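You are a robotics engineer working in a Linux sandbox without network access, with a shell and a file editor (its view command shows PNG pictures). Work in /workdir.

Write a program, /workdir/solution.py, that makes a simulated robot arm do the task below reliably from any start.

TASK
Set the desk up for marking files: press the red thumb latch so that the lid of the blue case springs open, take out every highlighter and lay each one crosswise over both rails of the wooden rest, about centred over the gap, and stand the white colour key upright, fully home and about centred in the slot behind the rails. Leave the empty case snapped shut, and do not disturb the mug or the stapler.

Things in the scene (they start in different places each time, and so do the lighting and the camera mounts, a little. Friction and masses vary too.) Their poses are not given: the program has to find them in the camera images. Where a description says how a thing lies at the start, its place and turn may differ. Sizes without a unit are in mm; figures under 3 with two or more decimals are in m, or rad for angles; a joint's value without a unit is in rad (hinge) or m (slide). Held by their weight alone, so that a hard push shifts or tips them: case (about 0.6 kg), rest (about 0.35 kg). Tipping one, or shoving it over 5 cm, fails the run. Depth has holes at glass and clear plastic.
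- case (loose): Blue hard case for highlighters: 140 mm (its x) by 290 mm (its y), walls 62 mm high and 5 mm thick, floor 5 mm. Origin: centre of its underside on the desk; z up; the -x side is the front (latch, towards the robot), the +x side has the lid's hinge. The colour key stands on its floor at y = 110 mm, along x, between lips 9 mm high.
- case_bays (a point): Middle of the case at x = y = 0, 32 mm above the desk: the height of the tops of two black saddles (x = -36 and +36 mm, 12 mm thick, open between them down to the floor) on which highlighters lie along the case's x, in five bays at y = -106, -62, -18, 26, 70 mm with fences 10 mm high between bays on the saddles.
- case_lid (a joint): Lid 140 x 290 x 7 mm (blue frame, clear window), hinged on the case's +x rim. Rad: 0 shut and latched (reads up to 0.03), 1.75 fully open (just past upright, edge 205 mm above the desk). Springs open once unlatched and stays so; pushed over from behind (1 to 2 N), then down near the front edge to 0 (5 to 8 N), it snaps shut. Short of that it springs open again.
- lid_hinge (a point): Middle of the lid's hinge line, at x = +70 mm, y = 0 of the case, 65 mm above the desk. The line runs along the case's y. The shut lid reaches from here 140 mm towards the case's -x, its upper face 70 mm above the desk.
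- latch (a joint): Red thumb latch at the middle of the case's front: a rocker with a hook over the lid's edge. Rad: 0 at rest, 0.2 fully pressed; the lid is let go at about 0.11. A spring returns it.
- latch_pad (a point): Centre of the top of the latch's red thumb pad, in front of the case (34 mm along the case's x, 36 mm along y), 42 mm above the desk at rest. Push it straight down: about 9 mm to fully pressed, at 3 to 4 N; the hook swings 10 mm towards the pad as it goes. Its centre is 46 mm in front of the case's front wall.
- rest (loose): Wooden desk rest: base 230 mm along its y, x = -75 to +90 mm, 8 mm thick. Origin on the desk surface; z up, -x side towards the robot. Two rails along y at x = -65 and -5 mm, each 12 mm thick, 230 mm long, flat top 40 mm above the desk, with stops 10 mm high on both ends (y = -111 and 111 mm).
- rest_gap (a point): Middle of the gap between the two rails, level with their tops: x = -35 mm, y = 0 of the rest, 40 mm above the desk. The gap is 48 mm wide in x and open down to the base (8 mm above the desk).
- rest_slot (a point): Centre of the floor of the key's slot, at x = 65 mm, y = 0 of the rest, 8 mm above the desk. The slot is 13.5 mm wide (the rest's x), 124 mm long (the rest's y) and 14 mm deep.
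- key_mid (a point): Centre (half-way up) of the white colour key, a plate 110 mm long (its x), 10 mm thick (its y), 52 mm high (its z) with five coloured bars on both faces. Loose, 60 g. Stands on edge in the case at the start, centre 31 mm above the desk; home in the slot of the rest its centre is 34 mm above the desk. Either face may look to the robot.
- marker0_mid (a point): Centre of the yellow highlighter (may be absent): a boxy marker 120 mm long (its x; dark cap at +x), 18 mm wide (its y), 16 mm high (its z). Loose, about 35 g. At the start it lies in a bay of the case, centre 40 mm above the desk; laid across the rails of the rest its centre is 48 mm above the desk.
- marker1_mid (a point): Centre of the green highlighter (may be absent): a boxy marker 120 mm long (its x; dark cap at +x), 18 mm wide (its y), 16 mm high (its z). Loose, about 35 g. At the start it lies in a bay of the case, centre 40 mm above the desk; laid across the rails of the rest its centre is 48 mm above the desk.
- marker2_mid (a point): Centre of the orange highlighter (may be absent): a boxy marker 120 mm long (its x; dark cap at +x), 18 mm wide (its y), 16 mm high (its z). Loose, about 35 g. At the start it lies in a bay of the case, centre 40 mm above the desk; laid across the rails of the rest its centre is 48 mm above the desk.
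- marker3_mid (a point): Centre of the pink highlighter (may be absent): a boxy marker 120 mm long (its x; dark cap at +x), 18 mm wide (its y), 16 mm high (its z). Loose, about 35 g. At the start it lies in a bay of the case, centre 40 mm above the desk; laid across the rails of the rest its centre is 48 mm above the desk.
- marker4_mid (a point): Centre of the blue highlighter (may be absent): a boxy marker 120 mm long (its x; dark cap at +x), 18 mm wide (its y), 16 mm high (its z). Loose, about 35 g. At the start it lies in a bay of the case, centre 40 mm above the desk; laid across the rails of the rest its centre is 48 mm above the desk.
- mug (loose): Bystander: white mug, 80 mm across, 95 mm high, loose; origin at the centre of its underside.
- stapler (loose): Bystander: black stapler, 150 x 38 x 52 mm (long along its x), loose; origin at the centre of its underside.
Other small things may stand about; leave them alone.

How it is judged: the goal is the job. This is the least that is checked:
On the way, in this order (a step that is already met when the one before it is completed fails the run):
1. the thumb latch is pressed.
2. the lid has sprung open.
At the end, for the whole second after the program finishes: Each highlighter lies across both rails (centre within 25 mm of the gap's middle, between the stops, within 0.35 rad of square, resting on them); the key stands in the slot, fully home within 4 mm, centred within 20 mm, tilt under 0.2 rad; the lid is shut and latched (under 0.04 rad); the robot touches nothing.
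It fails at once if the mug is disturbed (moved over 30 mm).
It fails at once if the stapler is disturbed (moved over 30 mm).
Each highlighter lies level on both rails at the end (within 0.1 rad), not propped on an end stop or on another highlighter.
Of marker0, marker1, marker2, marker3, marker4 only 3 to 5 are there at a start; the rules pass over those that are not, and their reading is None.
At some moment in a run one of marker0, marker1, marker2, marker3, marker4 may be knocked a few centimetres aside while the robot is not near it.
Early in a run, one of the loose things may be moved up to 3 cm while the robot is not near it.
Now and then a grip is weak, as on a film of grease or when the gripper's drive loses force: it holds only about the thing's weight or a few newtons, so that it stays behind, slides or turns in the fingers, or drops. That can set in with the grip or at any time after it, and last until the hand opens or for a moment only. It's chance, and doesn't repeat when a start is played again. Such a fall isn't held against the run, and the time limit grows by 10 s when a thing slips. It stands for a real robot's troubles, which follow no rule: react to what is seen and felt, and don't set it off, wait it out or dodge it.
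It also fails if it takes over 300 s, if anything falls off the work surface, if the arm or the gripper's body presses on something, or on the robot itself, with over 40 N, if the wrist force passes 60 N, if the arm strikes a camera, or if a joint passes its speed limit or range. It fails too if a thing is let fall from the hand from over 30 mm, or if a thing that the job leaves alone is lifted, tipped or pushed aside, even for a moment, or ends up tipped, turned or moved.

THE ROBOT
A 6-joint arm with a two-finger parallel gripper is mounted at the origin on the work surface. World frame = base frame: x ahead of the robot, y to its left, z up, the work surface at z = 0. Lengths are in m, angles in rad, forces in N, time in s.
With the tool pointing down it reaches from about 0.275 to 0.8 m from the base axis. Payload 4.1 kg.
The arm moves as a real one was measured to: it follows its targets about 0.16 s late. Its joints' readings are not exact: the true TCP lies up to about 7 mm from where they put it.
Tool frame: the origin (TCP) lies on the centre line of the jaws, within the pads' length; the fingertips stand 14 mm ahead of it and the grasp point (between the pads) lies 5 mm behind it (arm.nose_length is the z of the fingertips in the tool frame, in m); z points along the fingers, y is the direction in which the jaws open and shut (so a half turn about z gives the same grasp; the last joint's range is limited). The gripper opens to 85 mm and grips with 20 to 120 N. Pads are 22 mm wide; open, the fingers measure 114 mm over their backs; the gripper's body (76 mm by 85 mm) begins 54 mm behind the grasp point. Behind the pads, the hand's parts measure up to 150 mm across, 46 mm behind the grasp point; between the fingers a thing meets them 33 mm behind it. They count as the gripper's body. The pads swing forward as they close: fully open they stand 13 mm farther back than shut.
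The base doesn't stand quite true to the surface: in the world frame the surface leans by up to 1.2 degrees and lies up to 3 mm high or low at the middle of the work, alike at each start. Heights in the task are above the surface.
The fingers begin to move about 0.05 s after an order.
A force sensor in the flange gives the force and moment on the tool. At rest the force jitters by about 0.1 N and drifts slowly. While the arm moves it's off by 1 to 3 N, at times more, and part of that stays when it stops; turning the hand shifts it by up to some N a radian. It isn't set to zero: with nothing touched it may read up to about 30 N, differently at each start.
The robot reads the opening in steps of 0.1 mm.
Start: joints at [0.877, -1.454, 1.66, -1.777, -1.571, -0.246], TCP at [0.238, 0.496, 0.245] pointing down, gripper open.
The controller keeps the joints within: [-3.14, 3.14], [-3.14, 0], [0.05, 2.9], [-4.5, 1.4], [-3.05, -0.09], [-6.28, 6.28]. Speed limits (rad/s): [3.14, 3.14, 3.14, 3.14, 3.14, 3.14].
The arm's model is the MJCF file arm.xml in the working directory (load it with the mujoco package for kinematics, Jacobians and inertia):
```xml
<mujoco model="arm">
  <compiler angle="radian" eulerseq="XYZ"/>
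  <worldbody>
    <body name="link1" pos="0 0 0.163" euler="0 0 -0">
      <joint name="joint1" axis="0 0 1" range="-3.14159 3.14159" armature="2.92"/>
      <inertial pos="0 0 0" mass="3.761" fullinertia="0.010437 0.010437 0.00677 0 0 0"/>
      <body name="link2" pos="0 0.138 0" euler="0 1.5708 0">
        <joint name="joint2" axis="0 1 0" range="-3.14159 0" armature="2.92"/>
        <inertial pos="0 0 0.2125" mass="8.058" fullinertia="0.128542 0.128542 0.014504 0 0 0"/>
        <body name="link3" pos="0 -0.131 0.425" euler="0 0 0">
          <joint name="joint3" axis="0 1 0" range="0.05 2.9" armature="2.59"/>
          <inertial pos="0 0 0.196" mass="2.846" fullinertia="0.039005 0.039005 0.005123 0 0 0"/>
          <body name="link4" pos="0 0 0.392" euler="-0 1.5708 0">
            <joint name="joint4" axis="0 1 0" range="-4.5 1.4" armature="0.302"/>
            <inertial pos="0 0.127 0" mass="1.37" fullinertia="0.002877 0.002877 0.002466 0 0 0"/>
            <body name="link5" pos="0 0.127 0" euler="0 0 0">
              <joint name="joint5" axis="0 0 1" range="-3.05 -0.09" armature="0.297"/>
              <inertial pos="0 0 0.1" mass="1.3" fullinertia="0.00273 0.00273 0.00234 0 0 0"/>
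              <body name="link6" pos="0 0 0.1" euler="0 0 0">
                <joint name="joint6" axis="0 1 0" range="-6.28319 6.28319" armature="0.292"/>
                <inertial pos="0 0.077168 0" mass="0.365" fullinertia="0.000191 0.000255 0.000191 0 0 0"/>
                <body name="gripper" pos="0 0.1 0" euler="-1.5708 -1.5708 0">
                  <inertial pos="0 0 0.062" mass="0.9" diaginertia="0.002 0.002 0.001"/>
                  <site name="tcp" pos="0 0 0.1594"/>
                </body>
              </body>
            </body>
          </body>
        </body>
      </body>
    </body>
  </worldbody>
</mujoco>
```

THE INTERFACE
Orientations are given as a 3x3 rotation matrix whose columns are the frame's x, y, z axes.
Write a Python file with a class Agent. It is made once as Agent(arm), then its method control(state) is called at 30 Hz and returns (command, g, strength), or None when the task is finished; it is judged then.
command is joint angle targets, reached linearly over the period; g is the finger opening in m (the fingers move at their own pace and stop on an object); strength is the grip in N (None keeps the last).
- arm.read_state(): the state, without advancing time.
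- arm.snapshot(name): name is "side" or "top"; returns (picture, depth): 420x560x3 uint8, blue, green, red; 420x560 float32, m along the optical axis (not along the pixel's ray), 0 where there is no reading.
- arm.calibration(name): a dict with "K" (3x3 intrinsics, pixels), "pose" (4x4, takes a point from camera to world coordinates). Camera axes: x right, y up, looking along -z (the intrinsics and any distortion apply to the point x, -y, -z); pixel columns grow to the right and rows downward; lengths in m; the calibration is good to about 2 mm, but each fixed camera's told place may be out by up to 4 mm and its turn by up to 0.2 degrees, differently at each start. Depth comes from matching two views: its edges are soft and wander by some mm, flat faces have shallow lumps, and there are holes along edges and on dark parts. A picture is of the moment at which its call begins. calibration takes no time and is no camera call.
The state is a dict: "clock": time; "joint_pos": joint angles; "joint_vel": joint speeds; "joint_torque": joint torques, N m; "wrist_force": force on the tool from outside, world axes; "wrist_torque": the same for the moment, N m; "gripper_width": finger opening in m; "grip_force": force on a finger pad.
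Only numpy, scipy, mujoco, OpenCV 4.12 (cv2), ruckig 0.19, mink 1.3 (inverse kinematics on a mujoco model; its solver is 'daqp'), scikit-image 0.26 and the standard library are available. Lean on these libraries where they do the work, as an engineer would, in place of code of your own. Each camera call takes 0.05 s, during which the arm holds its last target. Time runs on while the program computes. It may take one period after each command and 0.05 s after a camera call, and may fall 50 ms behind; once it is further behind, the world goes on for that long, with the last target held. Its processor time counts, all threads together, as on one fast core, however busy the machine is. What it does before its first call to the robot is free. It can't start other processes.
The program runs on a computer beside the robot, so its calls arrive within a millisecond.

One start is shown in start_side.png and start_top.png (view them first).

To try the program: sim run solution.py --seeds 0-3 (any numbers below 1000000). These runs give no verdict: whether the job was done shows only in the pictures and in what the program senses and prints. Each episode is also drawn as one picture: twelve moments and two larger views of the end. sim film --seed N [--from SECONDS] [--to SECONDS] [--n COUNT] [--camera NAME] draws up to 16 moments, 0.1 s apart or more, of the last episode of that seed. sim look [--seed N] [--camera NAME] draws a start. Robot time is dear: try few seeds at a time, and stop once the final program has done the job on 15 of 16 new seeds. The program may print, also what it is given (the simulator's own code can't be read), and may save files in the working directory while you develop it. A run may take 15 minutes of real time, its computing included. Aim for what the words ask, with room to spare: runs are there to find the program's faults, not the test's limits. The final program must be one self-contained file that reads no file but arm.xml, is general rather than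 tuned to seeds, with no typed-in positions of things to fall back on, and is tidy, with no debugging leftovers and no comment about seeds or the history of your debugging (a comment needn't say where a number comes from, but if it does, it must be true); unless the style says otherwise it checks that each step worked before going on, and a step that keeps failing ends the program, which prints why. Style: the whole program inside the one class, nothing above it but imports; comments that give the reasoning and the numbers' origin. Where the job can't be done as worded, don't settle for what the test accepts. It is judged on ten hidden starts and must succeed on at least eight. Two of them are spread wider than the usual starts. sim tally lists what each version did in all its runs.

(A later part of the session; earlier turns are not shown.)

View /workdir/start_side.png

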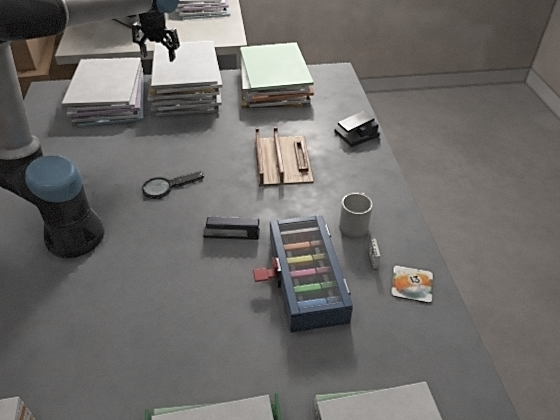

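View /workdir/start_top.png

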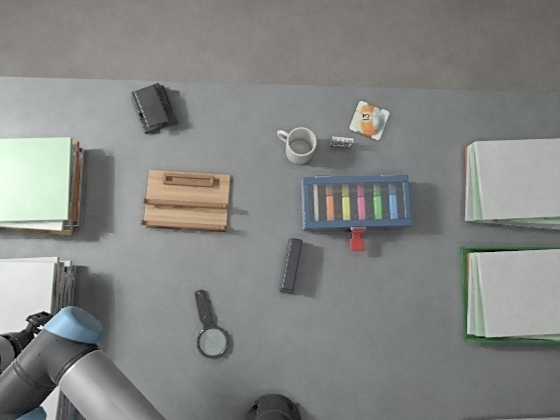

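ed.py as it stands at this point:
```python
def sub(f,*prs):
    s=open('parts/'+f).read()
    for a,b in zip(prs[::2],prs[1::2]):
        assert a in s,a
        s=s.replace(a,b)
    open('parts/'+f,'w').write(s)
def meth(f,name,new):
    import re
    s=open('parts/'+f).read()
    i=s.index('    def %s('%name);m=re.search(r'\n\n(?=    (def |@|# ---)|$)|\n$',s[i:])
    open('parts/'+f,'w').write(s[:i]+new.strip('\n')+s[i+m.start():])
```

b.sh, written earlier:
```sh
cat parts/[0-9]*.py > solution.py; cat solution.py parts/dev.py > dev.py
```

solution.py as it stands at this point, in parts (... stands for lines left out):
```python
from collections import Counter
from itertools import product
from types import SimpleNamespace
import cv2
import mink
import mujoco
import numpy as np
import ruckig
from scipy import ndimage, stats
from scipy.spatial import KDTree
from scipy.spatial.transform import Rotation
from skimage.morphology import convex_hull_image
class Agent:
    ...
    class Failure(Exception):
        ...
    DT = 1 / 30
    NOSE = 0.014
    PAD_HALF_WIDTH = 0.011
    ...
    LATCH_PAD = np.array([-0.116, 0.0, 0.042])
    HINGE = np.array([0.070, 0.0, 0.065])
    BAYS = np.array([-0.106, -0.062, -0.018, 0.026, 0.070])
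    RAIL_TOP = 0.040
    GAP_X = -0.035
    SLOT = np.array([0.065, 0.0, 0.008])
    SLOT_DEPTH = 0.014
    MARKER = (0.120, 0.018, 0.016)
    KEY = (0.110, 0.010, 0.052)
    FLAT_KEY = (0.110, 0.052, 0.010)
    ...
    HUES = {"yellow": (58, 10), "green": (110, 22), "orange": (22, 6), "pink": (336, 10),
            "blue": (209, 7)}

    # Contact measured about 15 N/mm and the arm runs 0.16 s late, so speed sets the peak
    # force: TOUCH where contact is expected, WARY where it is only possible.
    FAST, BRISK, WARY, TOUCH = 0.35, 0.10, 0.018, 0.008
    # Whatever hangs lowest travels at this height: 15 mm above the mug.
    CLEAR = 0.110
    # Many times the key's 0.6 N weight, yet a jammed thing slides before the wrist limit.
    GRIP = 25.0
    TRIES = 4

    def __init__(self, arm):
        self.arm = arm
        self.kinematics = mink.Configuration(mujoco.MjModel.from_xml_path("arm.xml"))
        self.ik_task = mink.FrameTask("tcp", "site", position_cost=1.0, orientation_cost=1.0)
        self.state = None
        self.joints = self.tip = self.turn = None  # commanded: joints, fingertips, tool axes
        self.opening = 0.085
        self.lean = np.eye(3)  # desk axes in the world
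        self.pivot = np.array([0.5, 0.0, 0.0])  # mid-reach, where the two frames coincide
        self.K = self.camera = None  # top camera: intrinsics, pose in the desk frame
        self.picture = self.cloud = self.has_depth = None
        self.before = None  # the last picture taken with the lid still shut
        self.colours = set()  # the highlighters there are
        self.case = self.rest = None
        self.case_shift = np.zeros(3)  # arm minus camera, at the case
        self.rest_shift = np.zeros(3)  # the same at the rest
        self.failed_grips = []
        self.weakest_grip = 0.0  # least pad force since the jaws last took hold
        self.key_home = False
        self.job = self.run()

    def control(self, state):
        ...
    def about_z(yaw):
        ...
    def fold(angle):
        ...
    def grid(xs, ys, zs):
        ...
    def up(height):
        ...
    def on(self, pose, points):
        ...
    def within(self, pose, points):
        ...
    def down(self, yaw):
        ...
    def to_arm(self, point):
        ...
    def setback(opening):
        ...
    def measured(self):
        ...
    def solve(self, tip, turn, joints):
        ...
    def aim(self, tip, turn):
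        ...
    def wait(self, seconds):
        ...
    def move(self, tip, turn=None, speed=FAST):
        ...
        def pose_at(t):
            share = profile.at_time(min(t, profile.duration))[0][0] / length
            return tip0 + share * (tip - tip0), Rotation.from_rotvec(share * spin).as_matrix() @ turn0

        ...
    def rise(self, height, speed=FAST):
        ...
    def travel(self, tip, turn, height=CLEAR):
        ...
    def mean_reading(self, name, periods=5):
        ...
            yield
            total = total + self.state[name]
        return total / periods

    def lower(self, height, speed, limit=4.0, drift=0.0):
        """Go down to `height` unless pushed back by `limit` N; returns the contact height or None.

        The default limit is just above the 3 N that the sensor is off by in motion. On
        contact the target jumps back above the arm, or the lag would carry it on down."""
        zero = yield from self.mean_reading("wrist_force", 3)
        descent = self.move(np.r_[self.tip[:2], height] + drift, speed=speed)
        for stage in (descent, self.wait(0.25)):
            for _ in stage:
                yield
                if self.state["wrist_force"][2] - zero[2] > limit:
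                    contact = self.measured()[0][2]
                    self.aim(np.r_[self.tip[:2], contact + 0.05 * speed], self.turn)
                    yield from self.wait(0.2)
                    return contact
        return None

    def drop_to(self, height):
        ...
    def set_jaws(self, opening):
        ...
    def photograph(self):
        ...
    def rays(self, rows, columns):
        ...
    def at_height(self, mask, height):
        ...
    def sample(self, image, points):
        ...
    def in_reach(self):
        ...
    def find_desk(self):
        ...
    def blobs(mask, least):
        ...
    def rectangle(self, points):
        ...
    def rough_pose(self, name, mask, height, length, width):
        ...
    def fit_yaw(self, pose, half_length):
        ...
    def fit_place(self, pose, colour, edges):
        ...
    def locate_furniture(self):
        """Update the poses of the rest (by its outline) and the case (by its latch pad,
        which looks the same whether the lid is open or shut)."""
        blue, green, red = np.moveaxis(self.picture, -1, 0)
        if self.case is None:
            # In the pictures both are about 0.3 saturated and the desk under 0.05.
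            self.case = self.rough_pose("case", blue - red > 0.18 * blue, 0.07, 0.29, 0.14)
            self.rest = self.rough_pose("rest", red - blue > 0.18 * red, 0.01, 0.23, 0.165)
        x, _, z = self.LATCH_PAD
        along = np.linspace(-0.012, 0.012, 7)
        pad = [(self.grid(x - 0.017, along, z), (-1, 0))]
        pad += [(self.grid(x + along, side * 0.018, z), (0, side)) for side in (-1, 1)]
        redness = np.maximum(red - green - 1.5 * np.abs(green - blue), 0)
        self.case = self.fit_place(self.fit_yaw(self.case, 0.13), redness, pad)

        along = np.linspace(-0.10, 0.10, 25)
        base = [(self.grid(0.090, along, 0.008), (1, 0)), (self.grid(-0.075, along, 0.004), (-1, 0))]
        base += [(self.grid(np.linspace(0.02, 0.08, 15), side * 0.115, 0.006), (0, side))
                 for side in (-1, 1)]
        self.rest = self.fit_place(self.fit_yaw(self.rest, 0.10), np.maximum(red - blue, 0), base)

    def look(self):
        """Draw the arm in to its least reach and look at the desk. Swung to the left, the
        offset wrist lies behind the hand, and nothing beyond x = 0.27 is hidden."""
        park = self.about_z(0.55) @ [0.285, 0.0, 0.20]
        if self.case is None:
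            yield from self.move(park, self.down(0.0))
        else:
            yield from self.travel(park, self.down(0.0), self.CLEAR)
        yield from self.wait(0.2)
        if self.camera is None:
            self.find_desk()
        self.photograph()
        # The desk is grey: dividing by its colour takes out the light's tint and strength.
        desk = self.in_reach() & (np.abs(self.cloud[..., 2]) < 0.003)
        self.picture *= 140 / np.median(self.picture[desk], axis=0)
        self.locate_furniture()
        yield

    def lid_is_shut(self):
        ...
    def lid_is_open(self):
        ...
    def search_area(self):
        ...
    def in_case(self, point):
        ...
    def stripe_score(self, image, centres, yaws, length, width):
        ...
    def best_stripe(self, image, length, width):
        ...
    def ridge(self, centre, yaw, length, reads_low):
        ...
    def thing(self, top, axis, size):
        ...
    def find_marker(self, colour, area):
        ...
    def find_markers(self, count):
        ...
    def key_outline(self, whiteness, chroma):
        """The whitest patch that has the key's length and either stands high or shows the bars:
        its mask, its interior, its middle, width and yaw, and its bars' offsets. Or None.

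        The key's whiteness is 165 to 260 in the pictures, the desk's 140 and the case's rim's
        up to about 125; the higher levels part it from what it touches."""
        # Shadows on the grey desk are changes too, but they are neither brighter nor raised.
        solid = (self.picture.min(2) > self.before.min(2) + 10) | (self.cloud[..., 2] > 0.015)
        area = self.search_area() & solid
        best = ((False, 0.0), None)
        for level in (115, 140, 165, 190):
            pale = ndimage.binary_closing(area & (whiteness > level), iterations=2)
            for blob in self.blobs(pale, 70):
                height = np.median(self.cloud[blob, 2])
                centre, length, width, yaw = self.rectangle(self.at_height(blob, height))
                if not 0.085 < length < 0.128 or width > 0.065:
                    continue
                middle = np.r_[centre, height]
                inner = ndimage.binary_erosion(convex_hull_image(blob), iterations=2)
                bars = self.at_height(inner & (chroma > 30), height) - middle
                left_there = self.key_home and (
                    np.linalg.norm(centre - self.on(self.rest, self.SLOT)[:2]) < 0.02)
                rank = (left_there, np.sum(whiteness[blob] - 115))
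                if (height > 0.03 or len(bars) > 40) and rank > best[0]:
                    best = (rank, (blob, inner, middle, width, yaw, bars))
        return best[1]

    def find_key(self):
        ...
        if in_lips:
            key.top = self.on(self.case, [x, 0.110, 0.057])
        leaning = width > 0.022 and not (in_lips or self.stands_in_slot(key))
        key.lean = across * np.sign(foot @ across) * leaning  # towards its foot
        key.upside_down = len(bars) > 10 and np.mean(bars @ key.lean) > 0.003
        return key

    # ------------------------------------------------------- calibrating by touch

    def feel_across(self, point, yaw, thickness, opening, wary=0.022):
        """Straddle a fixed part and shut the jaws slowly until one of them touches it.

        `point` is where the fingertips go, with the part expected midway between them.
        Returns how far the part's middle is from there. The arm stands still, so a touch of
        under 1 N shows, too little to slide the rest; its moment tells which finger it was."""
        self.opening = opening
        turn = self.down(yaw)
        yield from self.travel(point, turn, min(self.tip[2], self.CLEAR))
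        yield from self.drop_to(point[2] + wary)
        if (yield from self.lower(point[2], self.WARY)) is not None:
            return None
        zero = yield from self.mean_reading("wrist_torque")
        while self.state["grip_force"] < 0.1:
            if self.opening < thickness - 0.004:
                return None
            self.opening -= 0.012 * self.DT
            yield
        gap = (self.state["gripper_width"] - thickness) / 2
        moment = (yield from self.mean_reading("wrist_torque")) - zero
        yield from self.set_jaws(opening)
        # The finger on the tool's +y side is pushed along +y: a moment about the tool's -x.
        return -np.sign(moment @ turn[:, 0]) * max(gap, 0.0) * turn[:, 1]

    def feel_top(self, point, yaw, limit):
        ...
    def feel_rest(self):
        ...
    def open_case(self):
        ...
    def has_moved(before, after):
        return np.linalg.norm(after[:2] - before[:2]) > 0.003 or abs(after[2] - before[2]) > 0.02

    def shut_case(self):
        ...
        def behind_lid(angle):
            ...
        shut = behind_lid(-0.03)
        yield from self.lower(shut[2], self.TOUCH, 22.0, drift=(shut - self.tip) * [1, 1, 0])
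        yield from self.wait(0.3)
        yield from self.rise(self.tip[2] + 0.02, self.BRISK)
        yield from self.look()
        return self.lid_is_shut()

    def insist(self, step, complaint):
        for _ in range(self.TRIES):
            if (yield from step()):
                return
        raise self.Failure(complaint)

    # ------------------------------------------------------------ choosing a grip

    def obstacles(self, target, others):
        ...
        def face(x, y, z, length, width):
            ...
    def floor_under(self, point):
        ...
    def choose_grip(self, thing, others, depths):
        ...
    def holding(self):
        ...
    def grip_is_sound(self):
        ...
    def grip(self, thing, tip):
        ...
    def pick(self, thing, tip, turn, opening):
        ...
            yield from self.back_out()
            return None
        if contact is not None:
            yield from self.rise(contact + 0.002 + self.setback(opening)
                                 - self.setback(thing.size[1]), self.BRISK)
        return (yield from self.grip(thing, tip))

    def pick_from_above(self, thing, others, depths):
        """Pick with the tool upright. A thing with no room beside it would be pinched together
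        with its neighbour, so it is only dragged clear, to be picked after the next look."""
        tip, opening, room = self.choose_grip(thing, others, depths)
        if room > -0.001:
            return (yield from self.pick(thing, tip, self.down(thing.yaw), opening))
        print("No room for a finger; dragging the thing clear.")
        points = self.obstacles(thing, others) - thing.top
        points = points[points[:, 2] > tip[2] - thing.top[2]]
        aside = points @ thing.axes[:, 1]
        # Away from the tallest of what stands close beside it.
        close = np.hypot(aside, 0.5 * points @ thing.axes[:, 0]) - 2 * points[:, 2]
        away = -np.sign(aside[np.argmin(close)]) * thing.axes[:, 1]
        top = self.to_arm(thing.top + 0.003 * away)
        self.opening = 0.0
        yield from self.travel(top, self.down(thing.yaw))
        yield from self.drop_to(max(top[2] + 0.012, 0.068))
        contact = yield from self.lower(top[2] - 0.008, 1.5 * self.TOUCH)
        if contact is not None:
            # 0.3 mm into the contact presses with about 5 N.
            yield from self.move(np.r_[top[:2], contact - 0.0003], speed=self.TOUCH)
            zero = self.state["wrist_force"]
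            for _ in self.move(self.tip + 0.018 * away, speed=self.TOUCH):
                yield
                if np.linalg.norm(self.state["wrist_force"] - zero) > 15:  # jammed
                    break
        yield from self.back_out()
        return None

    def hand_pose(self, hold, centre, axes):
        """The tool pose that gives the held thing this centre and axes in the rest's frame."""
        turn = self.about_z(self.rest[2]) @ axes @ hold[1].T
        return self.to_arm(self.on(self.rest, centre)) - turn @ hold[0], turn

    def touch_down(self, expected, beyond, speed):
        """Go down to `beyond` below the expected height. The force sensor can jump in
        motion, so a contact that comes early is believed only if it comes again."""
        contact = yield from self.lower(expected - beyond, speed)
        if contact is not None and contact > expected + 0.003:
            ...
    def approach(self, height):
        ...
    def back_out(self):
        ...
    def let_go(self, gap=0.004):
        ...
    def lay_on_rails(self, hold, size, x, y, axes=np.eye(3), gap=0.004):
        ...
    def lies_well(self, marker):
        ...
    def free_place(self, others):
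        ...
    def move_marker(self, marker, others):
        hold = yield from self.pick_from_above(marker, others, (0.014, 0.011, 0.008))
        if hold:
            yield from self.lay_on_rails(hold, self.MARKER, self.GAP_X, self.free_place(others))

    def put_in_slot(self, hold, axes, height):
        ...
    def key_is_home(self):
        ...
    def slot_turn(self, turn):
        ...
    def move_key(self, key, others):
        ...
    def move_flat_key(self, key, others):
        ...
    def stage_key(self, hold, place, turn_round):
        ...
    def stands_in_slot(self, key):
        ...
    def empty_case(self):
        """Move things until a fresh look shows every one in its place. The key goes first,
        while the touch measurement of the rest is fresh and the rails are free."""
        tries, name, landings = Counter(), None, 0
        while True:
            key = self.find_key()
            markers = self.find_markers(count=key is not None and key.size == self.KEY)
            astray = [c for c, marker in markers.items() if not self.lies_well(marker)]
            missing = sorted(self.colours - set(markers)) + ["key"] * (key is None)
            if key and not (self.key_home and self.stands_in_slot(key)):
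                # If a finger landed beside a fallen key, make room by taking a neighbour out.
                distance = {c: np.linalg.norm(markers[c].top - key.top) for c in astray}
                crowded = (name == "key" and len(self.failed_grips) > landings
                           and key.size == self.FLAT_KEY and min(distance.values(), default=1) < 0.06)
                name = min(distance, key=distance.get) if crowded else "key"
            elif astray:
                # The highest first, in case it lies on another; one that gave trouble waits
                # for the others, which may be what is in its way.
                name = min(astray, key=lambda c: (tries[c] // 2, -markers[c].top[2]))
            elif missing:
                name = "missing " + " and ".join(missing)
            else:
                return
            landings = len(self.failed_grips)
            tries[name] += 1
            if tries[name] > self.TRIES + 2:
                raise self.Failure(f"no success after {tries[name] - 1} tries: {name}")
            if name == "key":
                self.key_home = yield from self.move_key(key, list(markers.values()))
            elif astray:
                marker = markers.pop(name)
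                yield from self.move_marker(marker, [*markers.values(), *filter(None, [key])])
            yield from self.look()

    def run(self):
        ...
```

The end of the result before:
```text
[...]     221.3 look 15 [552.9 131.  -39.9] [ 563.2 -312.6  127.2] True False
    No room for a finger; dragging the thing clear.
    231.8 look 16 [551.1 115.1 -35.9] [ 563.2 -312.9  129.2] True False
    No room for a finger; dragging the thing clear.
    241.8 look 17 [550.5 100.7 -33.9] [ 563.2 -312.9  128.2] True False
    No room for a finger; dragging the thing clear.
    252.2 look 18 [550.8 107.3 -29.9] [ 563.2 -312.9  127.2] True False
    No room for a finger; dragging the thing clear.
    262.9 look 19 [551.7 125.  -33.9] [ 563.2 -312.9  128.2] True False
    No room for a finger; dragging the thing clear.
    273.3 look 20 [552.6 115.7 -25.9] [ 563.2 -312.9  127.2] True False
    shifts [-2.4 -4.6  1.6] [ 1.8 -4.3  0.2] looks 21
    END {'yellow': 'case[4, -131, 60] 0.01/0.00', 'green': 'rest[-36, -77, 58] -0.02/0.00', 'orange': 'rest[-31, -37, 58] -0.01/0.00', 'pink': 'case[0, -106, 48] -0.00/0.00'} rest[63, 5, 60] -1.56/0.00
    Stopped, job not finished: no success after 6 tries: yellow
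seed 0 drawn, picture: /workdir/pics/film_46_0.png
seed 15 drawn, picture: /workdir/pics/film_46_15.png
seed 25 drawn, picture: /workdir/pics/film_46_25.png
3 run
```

```bash
cd /workdir; python - <<'E'
from ed import *
meth('5handle.py','pick_from_above','''
    def pick_from_above(self, thing, others, depths):
        """Pick with the tool upright. A thing with no room for a finger on one side, but free
        on the other, is only dragged clear, to be picked after the next look."""
        tip, opening, room = self.choose_grip(thing, others, depths)
        x, y, z = ((self.obstacles(thing, others) - thing.top) @ thing.axes).T
        beside = ((np.abs(x) < 0.05) & (np.abs(y) < thing.size[1] / 2 + 0.018)
                  & (z > 0.003 - thing.size[2]))
        blocked = set(np.sign(y[beside]))
        # A drag can take the case along; two of them stay under the 50 mm it may be moved.
        if room < -0.001 and len(blocked) == 1 and self.drags < 2:
            self.drags += 1
            yield from self.drag(thing, -blocked.pop() * thing.axes[:, 1])
            return None
        return (yield from self.pick(thing, tip, self.down(thing.yaw), opening))

    def drag(self, thing, direction):
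        """Press on a thing with shut jaws and draw it 18 mm aside."""
        print("No room for a finger; dragging the thing clear.")
        top = self.to_arm(thing.top + 0.003 * direction)
        self.opening = 0.0
        yield from self.travel(top, self.down(thing.yaw))
        yield from self.drop_to(max(top[2] + 0.012, 0.068))
        contact = yield from self.lower(top[2] - 0.008, 1.5 * self.TOUCH)
        if contact is not None:
            # Back to where the contact was felt, which presses with a little over 4 N.
            yield from self.move(np.r_[top[:2], contact], speed=self.TOUCH)
            zero = self.state["wrist_force"]
            for _ in self.move(self.tip + 0.018 * direction, speed=self.TOUCH):
                yield
                if np.linalg.norm(self.state["wrist_force"] - zero) > 15:  # jammed
                    break
        yield from self.back_out()
''')
sub('1core.py',"        self.key_home =","        self.drags = 0\n        self.key_home =")
E
sh b.sh; sed -i 's/in(1,4)/in(1,)/' parts/wall.py; cat dev.py parts/wall.py > dev3.py; sim run dev3.py --seeds 0,15; sed -n '/choosing a grip/,$p' solution.py; awk 'length>100{print FILENAME": "FNR}' parts/[0-9]*.py
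```

```text
seed 0: ran (164.26 s, 4.11 s of it while the program computed)
  peaks (forces smoothed over 0.04 s; joint_speed as a share of its limit): {'wrist_N': 26.25, 'joint_speed': 0.64}
  printed:
    id 3707767
    2.4 look 0 [ 532.8  278.7 -195.7] [ 541.8 -122.8   89.9] False True
    80.5 INJECT tight
    No room for a finger; dragging the thing clear.
    Done: key home, 3 highlighters on the rails, case shut.
    shifts [-5.4 -5.8  1.4] [-2.8 -5.2  0.6] looks 11
    END {'yellow': 'rest[-35, 56, 55] -0.00/0.00', 'orange': 'rest[-31, -56, 57] -0.05/0.00', 'blue': 'rest[-31, 1, 56] 0.02/0.00'} rest[64, 3, 58] -1.55/0.00
seed 15: ran (188.89 s, 6.99 s of it while the program computed)
  peaks (forces smoothed over 0.04 s; joint_speed as a share of its limit): {'wrist_N': 30.12, 'joint_speed': 0.64}
  printed:
    id 3607276
    2.4 look 0 [ 439.5  288.3 -181.8] [ 434.3 -193.4  -61. ] False True
    The grip is weak, empty or caught; looking again.
    95.0 INJECT tight
    101.8 pick@6 ['green'] case[2, -107, 48] -0.02/0.00 [ -0.    2.  -11.1] 24
    105.4   touch_down 21.8 0.0
    A finger landed on something; looking again.
    108.3 pick@7 ['green'] case[2, -107, 48] -0.01/0.00 [-12.    2.   -8.1] 28
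    112.0   touch_down 18.4 0.0
    A finger landed on something; looking again.
    132.5 pick@9 ['yellow'] case[-1, -129, 60] 0.00/0.00 [  0.    2.  -14.1] 24
    136.2   touch_down 17.2 0.0
    A finger landed on something; looking again.
    139.1 pick@10 ['yellow'] case[-1, -128, 59] 0.01/0.00 [ 6.   0.  -8.1] 32
    142.6   touch_down 11.1 0.0
    A finger landed on something; looking again.
    145.5 pick@11 ['green'] case[3, -107, 48] -0.02/0.00 [  6.   -0.  -14.1] 28
    149.3   touch_down 24.5 0.0
    A finger landed on something; looking again.
    152.2 pick@12 ['green'] case[2, -107, 48] -0.02/0.00 [-18.   -2.  -14.1] 32
    156.0   touch_down 24.2 0.0
    A finger landed on something; looking again.
    158.8 pick@13 ['yellow'] case[2, -128, 59] 0.00/0.00 [ 12.    2.  -14.1] 24
    162.8   touch_down 17.9 0.0
    A finger landed on something; looking again.
    166.3 pick@14 ['yellow'] case[1, -128, 59] 0.01/0.00 [-18.    2.  -14.1] 28
    169.8   touch_down 17.2 0.0
    A finger landed on something; looking again.
    172.7 pick@15 ['green'] case[1, -107, 48] 0.00/0.00 [ 18.   -0.  -14.1] 32
    177.0   touch_down 24.3 0.0
    A finger landed on something; looking again.
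    180.5 pick@16 ['green'] case[2, -107, 48] 0.00/0.00 [-24.    2.   -8.1] 24
    184.3   touch_down 18.7 0.0
    A finger landed on something; looking again.
    shifts [-3.  -5.1  1. ] [ 2.2 -6.1 -0.7] looks 18
    END {'yellow': 'case[4, -128, 60] 0.01/0.00', 'green': 'case[2, -107, 48] -0.00/0.00', 'blue': 'rest[-38, -55, 56] -0.01/0.00'} rest[64, 3, 60] -1.55/-0.00
    Stopped, job not finished: no success after 6 tries: yellow
seed 0 drawn, picture: /workdir/pics/film_48_0.png
seed 15 drawn, picture: /workdir/pics/film_48_15.png
2 run
    # ------------------------------------------------------------ choosing a grip

    def obstacles(self, target, others):
        """Points on the tops of everything a finger could land on near `target`.

        Depth misses thin walls, so known things are modelled; depth supplies the rest."""
        def face(x, y, z, length, width):
            return self.grid(x + np.linspace(-0.5, 0.5, int(length / 0.003) + 2) * length,
                             y + np.linspace(-0.5, 0.5, int(width / 0.003) + 2) * width, z)

        case = [face(-0.085, 0, 0.075, 0.03, 0.05), face(*self.LATCH_PAD, 0.034, 0.036)]
        case += [face(0.067 + 0.18 * h, 0, 0.065 + h, 0.0, 0.29) for h in (0.02, 0.05, 0.1)]  # lid
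        rest = [face(0.065, 0, 0.022, 0.028, 0.138)]
        for side in (-1, 1):
            case += [face(side * 0.0675, 0, 0.062, 0.005, 0.29),  # long wall
                     face(0, side * 0.1425, 0.062, 0.14, 0.005),  # end wall
                     face(side * 0.036, -0.02, 0.042, 0.012, 0.24)]  # saddle with fences
            rail = self.GAP_X + side * 0.03
            rest += [face(rail, 0, self.RAIL_TOP, 0.012, 0.23)]
            rest += [face(rail, end, 0.05, 0.012, 0.008) for end in (-0.111, 0.111)]
        modelled = [self.on(self.case, np.vstack(case)), self.on(self.rest, np.vstack(rest))]
        tops = [t.top + face(0, 0, 0, *t.size[:2]) @ t.axes.T for t in [target, *others]]
        seen = self.cloud[self.in_reach() & (self.cloud[..., 2] > 0.014)]
        explained = KDTree(np.vstack(modelled + tops)[:, :2]).query(seen[:, :2])[0] < 0.015
        points = np.vstack(modelled + tops[1:] + [seen[~explained]])
        return points[np.linalg.norm(points[:, :2] - target.top[:2], axis=1) < 0.12]

    def floor_under(self, point):
        """Height of the case's floor, the rest's base or the desk at a point."""
        x, y, _ = self.within(self.rest, point)
        if -0.095 < x < 0.11 and abs(y) < 0.135:
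            return 0.008
        return 0.005 if self.in_case(point) else 0.0

    def choose_grip(self, thing, others, depths):
        """Fingertip position and jaw opening that leave the hand most room, and that room.

        Room beyond 6 mm is worth nothing; then a deep, central grip wins. A grip at which a
        finger has landed counts against its place and its opening, so that a retry differs."""
        flat = self.about_z(thing.yaw)
        points = (self.obstacles(thing, others) - thing.top) @ flat
        lowest = self.floor_under(thing.top) + 0.003 - thing.top[2]
        slope = thing.axes[2, 0]
        best = (-np.inf,)
        for along, depth, gap, aside in product(np.arange(-0.036, 0.0361, 0.006), depths,
                                                (0.007, 0.005, 0.003), (0.0, -0.002, 0.002)):
            opening = thing.size[1] + 2 * gap
            z = max(slope * along - depth, lowest)
            x, y, above = (points[points[:, 2] > z - 0.004] - [along, aside, z]).T
            # Outline by height above the fingertips. Beyond the opening a finger adds 14.5 mm
            # and the linkage 33 (114 and 150 across at 85); the tapers between are estimates.
            back = opening / 2 + np.interp(above, [0.015, 0.035, 0.065], [0.008, 0.0145, 0.033])
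            side = np.interp(above, [0.035, 0.073], [self.PAD_HALF_WIDTH, 0.038])
            # Fingertips that stop 2 mm early on something still grip well enough.
            room = np.max([np.abs(x) - side, np.abs(y) - back, 0.002 - above], 0).min(initial=1.0)
            tip = thing.top + flat @ [along, aside, z - self.setback(thing.size[1])]
            score = (min(room, gap - abs(aside), 0.006)
                     - 0.06 * abs(along) - 0.1 * abs(aside) + 0.3 * depth)
            for old_tip, old_opening in self.failed_grips:
                apart = np.linalg.norm(tip - old_tip)
                score -= 0.003 * (apart < 0.008) + 0.002 * (apart < 0.06 and opening == old_opening)
            if score > best[0]:
                best = (score, tip, opening, room)
        return best[1:]

    # ------------------------------------------------------------ moving the things

    def holding(self):
        """The thinnest thing is 10 mm; with nothing between them the jaws shut fully."""
        return self.state["gripper_width"] > 0.005

    def grip_is_sound(self):
        """Whether the pad force has held up since the jaws took hold. Sound grips were measured
        at two thirds of the force asked for (on corners) or more, weak ones at half or less."""
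        return self.holding() and self.weakest_grip > 0.58 * self.GRIP

    def grip(self, thing, tip):
        """Shut the jaws on a thing and lift it 20 mm on trial. Returns how it sits in the hand
        (its centre and axes in the tool's frame), or None, having put it back, if the grip is
        no good."""
        opening, height = self.opening, self.tip[2]
        unloaded = yield from self.mean_reading("wrist_force", 3)
        yield from self.set_jaws(0.0)
        yield from self.wait(0.2)
        self.weakest_grip = self.state["grip_force"]
        if self.grip_is_sound():
            yield from self.rise(height + 0.02, self.BRISK)
            yield from self.wait(0.15)
        # Over 4.5 N is no sensor error: the case (6 N) or something fixed is caught as well.
        weight = (unloaded - (yield from self.mean_reading("wrist_force", 3)))[2]
        if self.grip_is_sound() and weight < 4.5:
            centre = self.turn.T @ (thing.top - thing.axes[:, 2] * thing.size[2] / 2 - tip)
            return centre * [1, 0, 1], self.turn.T @ thing.axes  # the jaws centre it in y
        print("The grip is weak, empty or caught; looking again.")
        if self.holding():
            yield from self.lower(height, self.WARY)
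        yield from self.set_jaws(opening)
        yield from self.back_out()
        return None

    def pick(self, thing, tip, turn, opening):
        """Come down to a grip and take it; returns what `grip` does."""
        self.opening = opening
        target = self.to_arm(tip)
        # Slow from above the thing itself and, in the case or on the rest, the rim's 62 mm.
        highest = max(thing.top[2] + 0.008, 0.066 if self.floor_under(tip) else 0.03)
        yield from self.travel(target, turn, max(self.CLEAR, highest + 0.03))
        yield from self.drop_to(highest + target[2] - tip[2])
        contact = yield from self.touch_down(target[2], 0.0, self.WARY)
        if contact is not None and contact > target[2] + 0.004:
            print("A finger landed on something; looking again.")
            self.failed_grips.append((tip, opening))
            yield from self.back_out()
            return None
        if contact is not None:
            yield from self.rise(contact + 0.002 + self.setback(opening)
                                 - self.setback(thing.size[1]), self.BRISK)
        return (yield from self.grip(thing, tip))

    def pick_from_above(self, thing, others, depths):
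        """Pick with the tool upright. A thing with no room for a finger on one side, but free
        on the other, is only dragged clear, to be picked after the next look."""
        tip, opening, room = self.choose_grip(thing, others, depths)
        x, y, z = ((self.obstacles(thing, others) - thing.top) @ thing.axes).T
        beside = ((np.abs(x) < 0.05) & (np.abs(y) < thing.size[1] / 2 + 0.018)
                  & (z > 0.003 - thing.size[2]))
        blocked = set(np.sign(y[beside]))
        # A drag can take the case along; two of them stay under the 50 mm it may be moved.
        if room < -0.001 and len(blocked) == 1 and self.drags < 2:
            self.drags += 1
            yield from self.drag(thing, -blocked.pop() * thing.axes[:, 1])
            return None
        return (yield from self.pick(thing, tip, self.down(thing.yaw), opening))

    def drag(self, thing, direction):
        """Press on a thing with shut jaws and draw it 18 mm aside."""
        print("No room for a finger; dragging the thing clear.")
        top = self.to_arm(thing.top + 0.003 * direction)
        self.opening = 0.0
        yield from self.travel(top, self.down(thing.yaw))
        yield from self.drop_to(max(top[2] + 0.012, 0.068))
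        contact = yield from self.lower(top[2] - 0.008, 1.5 * self.TOUCH)
        if contact is not None:
            # Back to where the contact was felt, which presses with a little over 4 N.
            yield from self.move(np.r_[top[:2], contact], speed=self.TOUCH)
            zero = self.state["wrist_force"]
            for _ in self.move(self.tip + 0.018 * direction, speed=self.TOUCH):
                yield
                if np.linalg.norm(self.state["wrist_force"] - zero) > 15:  # jammed
                    break
        yield from self.back_out()

    def hand_pose(self, hold, centre, axes):
        """The tool pose that gives the held thing this centre and axes in the rest's frame."""
        turn = self.about_z(self.rest[2]) @ axes @ hold[1].T
        return self.to_arm(self.on(self.rest, centre)) - turn @ hold[0], turn

    def touch_down(self, expected, beyond, speed):
        """Go down to `beyond` below the expected height. The force sensor can jump in
        motion, so a contact that comes early is believed only if it comes again."""
        contact = yield from self.lower(expected - beyond, speed)
        if contact is not None and contact > expected + 0.003:
            contact = yield from self.lower(expected - beyond, speed)
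        return contact

    def approach(self, height):
        """Bring a held thing down to where the slow search starts. If the grip has been weak
        the thing may hang low in the fingers, so then this part is felt through as well."""
        if self.grip_is_sound():
            yield from self.drop_to(height)
        else:
            yield from self.lower(height, self.WARY)

    def back_out(self):
        """Draw the open fingers back along themselves, and point a slanted tool down again."""
        yield from self.move(self.tip - 0.035 * self.turn[:, 2], speed=self.BRISK)
        if self.turn[2, 2] > -0.95:
            yield from self.rise(0.16)
            yield from self.move(self.tip, self.down(np.arctan2(self.turn[0, 1], -self.turn[1, 1])))

    def let_go(self, gap=0.004):
        """Open only a little, so as not to push the neighbours."""
        yield from self.set_jaws(min(self.state["gripper_width"] + 2 * gap, 0.085))
        yield from self.wait(0.1)
        yield from self.back_out()

    def lay_on_rails(self, hold, size, x, y, axes=np.eye(3), gap=0.004):
        """Lay the held thing across the rails, feeling for them before letting go."""
        half_height = np.abs(axes[2]) @ size / 2
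        tip, turn = self.hand_pose(hold, [x, y, self.RAIL_TOP + half_height], axes)
        hanging = max(tip[2] - self.RAIL_TOP, 0.0) + abs(hold[1][2, 0]) * size[0] / 2
        yield from self.travel(tip, turn, self.CLEAR + hanging)
        if not self.holding():
            print("It slipped out on the way; looking for it.")
            return
        yield from self.approach(tip[2] + 0.020)
        yield from self.lower(tip[2] + 0.005, self.WARY)
        yield from self.touch_down(tip[2], 0.008, self.TOUCH)
        yield from self.let_go(gap)

    def lies_well(self, marker):
        """Across both rails, with margins on the task's 25 mm, 0.35 rad and the stops at 107."""
        x, y, z = self.within(self.rest, marker.top)
        skew = abs(self.fold(marker.yaw - self.rest[2]))
        return (abs(x - self.GAP_X) < 0.014 and skew < 0.22 and abs(y) + 0.04 * skew < 0.096
                and abs(z - 0.056) < 0.0065 and abs(marker.axes[2, 0]) < 0.1)

    def free_place(self, others):
        """Where along the rails the next highlighter goes: the evenly spaced place farthest
        from the case, so nothing is carried over those laid, or failing that the widest gap."""
        ends = [self.within(self.rest, m.top + np.outer(np.linspace(-0.06, 0.06, 13), m.axes[:, 0]))
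                for m in others]
        taken = np.array([y for line in ends for x, y, _ in line if abs(x - self.GAP_X) < 0.07])
        count = len(self.colours)
        even = np.linspace(-1, 1, count) * min(0.028 * (count - 1), 0.080)
        even *= np.sign(self.within(self.rest, self.on(self.case, np.zeros(3)))[1])
        places = np.r_[even, np.arange(-0.086, 0.0861, 0.002)]
        # 34 mm between centres leaves a finger room to open.
        room = np.abs(places[:, None] - taken).min(1, initial=0.034)
        return places[np.argmax(room)]

    def move_marker(self, marker, others):
        hold = yield from self.pick_from_above(marker, others, (0.014, 0.011, 0.008))
        if hold:
            yield from self.lay_on_rails(hold, self.MARKER, self.GAP_X, self.free_place(others))

    def put_in_slot(self, hold, axes, height):
        """Lower the held key, `height` tall as held, into the slot and let go.

        The slot leaves 3.5 mm of play, so steps of 2.5 mm cannot skip it. The key is in when
        it goes down as far as expected or, if it has slid in the fingers, clearly farther
        than where it lands on the slot's 14 mm wall."""
        tip, turn = self.hand_pose(hold, self.SLOT + self.up(height / 2), axes)
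        # It is turned only over the slot: fallen lengthwise between the rails, it cannot be gripped.
        yield from self.travel(tip, self.turn, self.CLEAR + tip[2] - self.SLOT[2])
        yield from self.move(self.tip, turn)
        across = self.about_z(self.rest[2])[:, 0]
        start = tip[2] + self.SLOT_DEPTH + 0.006
        yield from self.approach(start + 0.008)
        yield from self.lower(start, self.WARY)
        offsets, landings = [0.0025 * n for n in (0, 1, -1, 2, -2, 3, -3)], {}
        for _ in range(len(offsets) + 1):
            if not self.holding():
                print("The key slipped out; looking for it.")
                return False
            if not offsets:
                break
            offset = offsets.pop(0)
            yield from self.move(np.r_[(tip + offset * across)[:2], self.tip[2]])
            contact = yield from self.touch_down(tip[2], 0.008, 1.5 * self.TOUCH)
            landings[offset] = tip[2] if contact is None else contact
            highest, deepest = max(landings.values()), min(landings, key=landings.get)
            if landings[offset] < max(tip[2] + 0.007, highest - 0.009):
                yield from self.let_go(0.006)
                return True
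            if landings[deepest] < highest - 0.009:
                offsets.insert(0, deepest)
            yield from self.rise(contact + self.SLOT_DEPTH + 0.003, self.BRISK)
        print("The key did not find the slot; setting it down to grip it afresh.")
        yield from self.move(np.r_[tip[:2], self.tip[2]])
        yield from self.touch_down(tip[2], 0.008, self.TOUCH)
        yield from self.let_go(0.006)
        return False

    def key_is_home(self):
        """Press lightly on the key: that seats it, and tells its height better than depth can."""
        top = self.to_arm(self.on(self.rest, self.SLOT + self.up(self.KEY[2])))
        yield from self.rise(top[2] + 0.025)
        yield from self.set_jaws(0.0)
        yield from self.travel(top, self.down(self.rest[2] + self.slot_turn(self.turn)), self.tip[2])
        yield from self.drop_to(top[2] + self.SLOT_DEPTH + 0.004)
        contact = yield from self.touch_down(top[2], 0.005, 1.5 * self.TOUCH)
        return contact is not None and abs(contact - top[2]) < 0.003

    def slot_turn(self, turn):
        """The quarter turn from the rest's x that lines the tool up with the slot. The positive
        one is preferred, as the rail was felt with it; the other spares a long swing."""
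        return -np.pi / 2 if np.arctan2(turn[1, 0], turn[0, 0]) - self.rest[2] < -1.0 else np.pi / 2

    def move_key(self, key, others):
        """One step towards the key standing in the slot; True once it is felt to be home."""
        if key.size == self.FLAT_KEY:
            return (yield from self.move_flat_key(key, others))
        if key.lean.any():
            # Open wider, towards its foot; the shutting jaws then stand it up.
            key.top, key.size = key.top + 0.004 * key.lean, (0.110, 0.018, 0.052)
        hold = yield from self.pick_from_above(key, others, (0.022, 0.016, 0.011))
        if not hold:
            return False
        if key.upside_down:
            # Set down on the rails well past its balance (0.19 rad), it sinks flat.
            leaning = Rotation.from_euler("x", 0.6).as_matrix()
            yield from self.lay_on_rails(hold, self.KEY, self.GAP_X, 0.0, leaning, gap=0.010)
            return False
        axes = self.about_z(self.slot_turn(self.turn))
        return ((yield from self.put_in_slot(hold, axes, self.KEY[2]))
                and (yield from self.key_is_home()))

    def move_flat_key(self, key, others):
        """Stand up a key that has fallen flat.

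        No finger gets under it, so it takes two quarter turns, each made by gripping with the
        tool slanted one way and letting go slanted the other: from flat to on end in the slot,
        then from on end to on edge. It starts from the rails, where a slanted hand has room,
        with its top edge towards the case, so that the low last pose is clear of the lid."""
        frame = self.about_z(self.rest[2])
        side = np.sign(self.within(self.rest, self.on(self.case, np.zeros(3)))[1])
        staged = np.array([self.GAP_X - 0.008, 0.03 * side, self.RAIL_TOP + 0.010])
        off = self.within(self.rest, key.top) - staged
        if np.any(np.abs(off) > [0.006, 0.015, 0.006]) or side * key.head @ frame[:, 1] < 0.99:
            hold = yield from self.pick_from_above(key, others, key.dip + np.array([0.009, 0.005]))
            if hold:
                yield from self.stage_key(hold, staged, side * key.head @ key.axes[:, 1] < 0)
            return False

        key.top[2] = staged[2]
        turn = Rotation.from_rotvec(np.pi / 4 * key.axes[:, 1]).as_matrix() @ self.down(key.yaw)
        tip = key.top + key.axes @ [0.008, 0.0, -0.005] + 0.008 * turn[:, 2]
        hold = yield from self.pick(key, tip + self.setback(0.052) * turn[:, 2], turn, 0.066)
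        on_end = Rotation.from_euler("y", -np.pi / 2).as_matrix()
        if not hold:
            return False
        # Turned at once: slanted as it is, the hand may not reach as far as the slot.
        yield from self.rise(0.15)
        yield from self.move(self.tip, self.hand_pose(hold, self.SLOT, on_end)[1])
        if not (yield from self.put_in_slot(hold, on_end, self.KEY[0])):
            return False

        key.top = self.on(self.rest, self.SLOT + self.up(self.KEY[0]))
        key.axes, key.size = frame @ self.about_z(np.pi / 2), self.KEY[::-1]
        turn = (Rotation.from_rotvec(-0.7 * side * frame[:, 0]).as_matrix()
                @ self.down(self.rest[2] + np.pi / 2))
        tip = key.top + frame @ [0.0, 0.012 * side, -0.035] + 0.008 * turn[:, 2]
        hold = yield from self.pick(key, tip, turn, 0.032)
        on_edge = Rotation.from_euler("x", side * np.pi / 2).as_matrix() @ self.about_z(np.pi / 2)
        return bool(hold and (yield from self.put_in_slot(hold, on_edge, self.KEY[2]))
                    and (yield from self.key_is_home()))

    def stage_key(self, hold, place, turn_round):
        """Lay the flat key across the rails, turned end for end if need be. The half turn goes
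        by way of a quarter turn, there and back, so that the wrist does not wind up."""
        quarter = self.down(self.rest[2] + self.slot_turn(self.turn))
        above = self.to_arm(self.on(self.rest, place + self.up(0.08)))
        if turn_round:
            yield from self.travel(above, quarter)
        yield from self.lay_on_rails(hold, self.FLAT_KEY, *place[:2],
                                     self.about_z(np.pi * turn_round))
        if turn_round:
            yield from self.travel(above, quarter)

    def stands_in_slot(self, key):
        x, y, _ = self.within(self.rest, key.top) - self.SLOT
        return (key.size == self.KEY and abs(x) < 0.008 and abs(y) < 0.014
                and abs(self.fold(key.yaw - self.rest[2] - np.pi / 2)) < 0.1)

    # -------------------------------------------------------------------- the job

    def empty_case(self):
        """Move things until a fresh look shows every one in its place. The key goes first,
        while the touch measurement of the rest is fresh and the rails are free."""
        tries, name, landings = Counter(), None, 0
        while True:
            key = self.find_key()
            markers = self.find_markers(count=key is not None and key.size == self.KEY)
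            astray = [c for c, marker in markers.items() if not self.lies_well(marker)]
            missing = sorted(self.colours - set(markers)) + ["key"] * (key is None)
            if key and not (self.key_home and self.stands_in_slot(key)):
                # If a finger landed beside a fallen key, make room by taking a neighbour out.
                distance = {c: np.linalg.norm(markers[c].top - key.top) for c in astray}
                crowded = (name == "key" and len(self.failed_grips) > landings
                           and key.size == self.FLAT_KEY and min(distance.values(), default=1) < 0.06)
                name = min(distance, key=distance.get) if crowded else "key"
            elif astray:
                # The highest first, in case it lies on another; one that gave trouble waits
                # for the others, which may be what is in its way.
                name = min(astray, key=lambda c: (tries[c] // 2, -markers[c].top[2]))
            elif missing:
                name = "missing " + " and ".join(missing)
            else:
                return
            landings = len(self.failed_grips)
            tries[name] += 1
            if tries[name] > self.TRIES + 2:
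                raise self.Failure(f"no success after {tries[name] - 1} tries: {name}")
            if name == "key":
                self.key_home = yield from self.move_key(key, list(markers.values()))
            elif astray:
                marker = markers.pop(name)
                yield from self.move_marker(marker, [*markers.values(), *filter(None, [key])])
            yield from self.look()

    def run(self):
        self.joints = self.state["joint_pos"].copy()
        self.tip, self.turn = self.measured()
        yield from self.look()
        yield from self.insist(self.feel_rest, "the rest was not felt where it was seen")
        self.before = self.picture
        yield from self.insist(self.open_case, "the case did not open, or was not felt where seen")
        yield from self.empty_case()
        yield from self.insist(self.shut_case, "the lid does not stay shut")
        # A highlighter may have been knocked aside while the lid was being shut.
        yield from self.empty_case()
        print(f"Done: key home, {len(self.colours)} highlighters on the rails, case shut.")
parts/1core.py: 188
parts/2see.py: 119
parts/5handle.py: 234
parts/5handle.py: 270
parts/5handle.py: 371
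```

```bash
cd /workdir; python - <<'E'
from ed import *
sub('1core.py',"""    # Many times the key's 0.6 N weight, yet a jammed thing slides before the wrist limit.
""","""    # Near the gripper's least force, and still forty times the key's weight.
""","""            return tip0 + share * (tip - tip0), Rotation.from_rotvec(share * spin).as_matrix() @ turn0
""","""            return (tip0 + share * (tip - tip0),
                    Rotation.from_rotvec(share * spin).as_matrix() @ turn0)
""","""        The default limit is just""","""        `drift` slants the way down. The default limit is just""",
"""is just above the 3 N that the sensor is off by in motion. On
        contact the target jumps back above the arm, or the lag would carry it on down.""",
"""is just above the 3 N that the sensor is off
        by in motion. On contact the target jumps back above the arm, or the lag would carry it
        on down.""","        self.failed_grips = []\n","        self.failed_grips = []  # (fingertips, opening) at which a finger landed on something\n")
sub('2see.py',"""        base = [(self.grid(0.090, along, 0.008), (1, 0)), (self.grid(-0.075, along, 0.004), (-1, 0))]
""","""        base = [(self.grid(0.090, along, 0.008), (1, 0)),
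                (self.grid(-0.075, along, 0.004), (-1, 0))]
""","and nothing beyond x = 0.27 is hidden","and the arm hides no more than it must","self.down(0.0), self.CLEAR)","self.down(0.0))")
sub('3items.py',"""                left_there = self.key_home and (
                    np.linalg.norm(centre - self.on(self.rest, self.SLOT)[:2]) < 0.02)
                rank = (left_there, np.sum(whiteness[blob] - 115))
""","""                rank = (np.linalg.norm(centre - expected[:2]) < 0.015,
                        np.sum(whiteness[blob] - 115))
""","""        best = ((False, 0.0), None)
""","""        # A patch where the key is due to stand goes before any whiter one.
        expected = (self.on(self.rest, self.SLOT) if self.key_home
                    else self.on(self.case, [0.0, 0.110, 0.0]))
        best = ((False, 0.0), None)
""","or width > 0.065:","or width > 0.065 or height > 0.08:")
sub('4touch.py',"""        return np.linalg.norm(after[:2] - before[:2]) > 0.003 or abs(after[2] - before[2]) > 0.02""",
"""        \"\"\"Clearly more than the 2 mm or 0.01 rad by which feeling and pressing can shift it.\"\"\"
        return np.linalg.norm(after[:2] - before[:2]) > 0.005 or abs(after[2] - before[2]) > 0.03""",
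"""        `point` is where the fingertips go, with the part expected midway between them.
        Returns how far the part's middle is from there. The arm stands still, so a touch of
        under 1 N shows, too little to slide the rest; its moment tells which finger it was.""",
"""        `point` is where the fingertips go (slowly over the last `wary`), with the part expected
        midway between them. Returns how far the part's middle is from there, or None if it was
        missed. With the arm at rest, the moment of a 1 N touch tells which finger it was.""")
sub('5handle.py',"        # It is turned only over the slot: fallen lengthwise between the rails, it cannot be gripped.",
"        # Turned only over the slot: fallen lengthwise between the rails, it cannot be gripped.",
"""        yield from self.travel(top, self.down(self.rest[2] + self.slot_turn(self.turn)), self.tip[2])
""","""        turn = self.down(self.rest[2] + self.slot_turn(self.turn))
        yield from self.travel(top, turn, self.tip[2])
""","""        key.top[2] = staged[2]
""","""        # First turn: across its width, over the gap, the fingertips 8 mm past its middle plane.
        key.top[2] = staged[2]
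""","""        on_end = Rotation.from_euler("y", -np.pi / 2).as_matrix()
        if not hold:
            return False
""","""        if not hold:
            return False
        on_end = Rotation.from_euler("y", -np.pi / 2).as_matrix()
""","""        key.top = self.on(self.rest, self.SLOT + self.up(self.KEY[0]))
""","""        # Second turn: across its thickness, near its top edge so the pads end above the slot's
        # wall, and slanted under 45 degrees so the wrist passes over the open lid.
        key.top = self.on(self.rest, self.SLOT + self.up(self.KEY[0]))
""","""    def move_marker(self, marker, others):
""","""    def move_marker(self, marker, others):
        \"\"\"The fingertips reach down over at least half of the highlighter's 16 mm.\"\"\"
""",""" + ["key"] * (key is None)
""",""" + ["key"] * (key is None)
            if len(self.colours) < 3:  # the task has three to five
                missing.append("highlighters")
""","""                crowded = (name == "key" and len(self.failed_grips) > landings
                           and key.size == self.FLAT_KEY and min(distance.values(), default=1) < 0.06)
""","""                crowded = (name == "key" and key.size == self.FLAT_KEY
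                           and len(self.failed_grips) > landings
                           and min(distance.values(), default=1.0) < 0.06)
""","""    def insist(self, step, complaint):
""","""    def insist(self, step, complaint):
        \"\"\"Repeat a step until it reports success; give up after a few tries.\"\"\"
""" ) if False else None
E
python - <<'E'
import sys; sys.path.insert(0,'/workdir')
from ed import *
sub('5handle.py',"        # It is turned only over the slot: fallen lengthwise between the rails, it cannot be gripped.",
"        # Turned only over the slot: fallen lengthwise between the rails, it cannot be gripped.",
"""        yield from self.travel(top, self.down(self.rest[2] + self.slot_turn(self.turn)), self.tip[2])
""","""        turn = self.down(self.rest[2] + self.slot_turn(self.turn))
        yield from self.travel(top, turn, self.tip[2])
""","""        key.top[2] = staged[2]
""","""        # First turn: across its width, over the gap, the fingertips 8 mm past its middle plane.
        key.top[2] = staged[2]
""","""        on_end = Rotation.from_euler("y", -np.pi / 2).as_matrix()
        if not hold:
            return False
""","""        if not hold:
            return False
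        on_end = Rotation.from_euler("y", -np.pi / 2).as_matrix()
""","""        key.top = self.on(self.rest, self.SLOT + self.up(self.KEY[0]))
""","""        # Second turn: across its thickness, near its top edge so the pads end above the slot's
        # wall, and slanted under 45 degrees so the wrist passes over the open lid.
        key.top = self.on(self.rest, self.SLOT + self.up(self.KEY[0]))
""","""    def move_marker(self, marker, others):
""","""    def move_marker(self, marker, others):
        \"\"\"The fingertips reach down over at least half of the highlighter's 16 mm.\"\"\"
""",""" + ["key"] * (key is None)
""",""" + ["key"] * (key is None)
            if len(self.colours) < 3:  # the task has three to five
                missing.append("highlighters")
""","""                crowded = (name == "key" and len(self.failed_grips) > landings
                           and key.size == self.FLAT_KEY and min(distance.values(), default=1) < 0.06)
""","""                crowded = (name == "key" and key.size == self.FLAT_KEY
                           and len(self.failed_grips) > landings
                           and min(distance.values(), default=1.0) < 0.06)
""")
sub('4touch.py',"""    def insist(self, step, complaint):
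""","""    def insist(self, step, complaint):
        \"\"\"Repeat a step until it reports success; give up after a few tries.\"\"\"
""","# ------------------------------------------------------- calibrating by touch","# ----------------------------------------- calibrating by touch; latch and lid")
E
sh b.sh; awk 'length>100{print FILENAME": "FNR}' solution.py; cat dev.py - > dev3.py <<'E'
    def put_in_slot(s,*a):
        e=np.array([.0045*(-1)**int(s.id[-1]),0,0]);s.rest_shift=s.rest_shift+e;s.VERB=True;print(e*1e3)
        r=yield from Base.put_in_slot(s,*a);s.rest_shift=s.rest_shift-e;s.VERB=False
        return r
E
sim run dev3.py --seeds 30-31
```

```text
seed 30: ran (179.01 s, 3.92 s of it while the program computed)
  peaks (forces smoothed over 0.04 s; joint_speed as a share of its limit): {'wrist_N': 29.26, 'joint_speed': 0.62}
  printed:
    id 3710571
    2.4 look 0 [505.8 230.6  40.8] [ 538.5 -185.6 -154.1] False True
    24.5 look 1 [505.8 230.3  39.8] [ 555.9 -173.6 -155.1] False True
    [-4.5  0.   0. ]
    86.8   contact 51.6 (to 31.3)
    87.3   contact 51.7 (to 31.3)
    87.3   touch_down 12.3 0.008
    90.0   contact 51.1 (to 31.3)
    91.6   contact 37.7 (to 31.3)
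    Done: key home, 4 highlighters on the rails, case shut.
    shifts [-2.8 -3.5  1.3] [ 2.5 -4.1 -0. ] looks 11
    END {'yellow': 'rest[-37, -79, 57] 0.01/0.00', 'green': 'rest[-35, -26, 56] 0.04/0.00', 'orange': 'rest[-31, 27, 55] 0.01/0.00', 'blue': 'rest[-34, 79, 56] -0.01/0.00'} rest[62, 2, 58] -1.55/0.00
seed 31: ran (161.72 s, 2.85 s of it while the program computed)
  peaks (forces smoothed over 0.04 s; joint_speed as a share of its limit): {'wrist_N': 25.54, 'joint_speed': 0.63}
  printed:
    id 3652487
    2.4 look 0 [ 530.6 -215.2  -11.1] [ 543.2  225.4 -128.6] False True
    [-4.5  0.   0. ]
    64.5   contact 47.8 (to 30.9)
    65.0   contact 47.8 (to 30.9)
    65.0   touch_down 8.9 0.008
    67.5   contact 47.8 (to 30.9)
    68.1   contact 47.7 (to 30.9)
    68.1   touch_down 8.8 0.008
    70.7   contact 47.8 (to 30.9)
    71.2   contact 47.9 (to 30.9)
    71.2   touch_down 8.9 0.008
    75.0   contact 33.8 (to 30.9)
    75.0   touch_down -5.1 0.008
    110.5   touch_down 7.3 0.008
    Done: key home, 4 highlighters on the rails, case shut.
    shifts [-4.2 -5.2  0.9] [-8.  -4.9  2.9] looks 10
    END {'yellow': 'rest[-35, 79, 55] -0.04/0.00', 'green': 'rest[-35, 26, 56] 0.01/0.00', 'orange': 'rest[-33, -26, 56] 0.03/0.00', 'pink': 'rest[-38, -80, 57] 0.02/0.00'} rest[64, 0, 59] -1.56/0.00
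seed 30 drawn, picture: /workdir/pics/film_50_30.png
seed 31 drawn, picture: /workdir/pics/film_50_31.png
2 run
```

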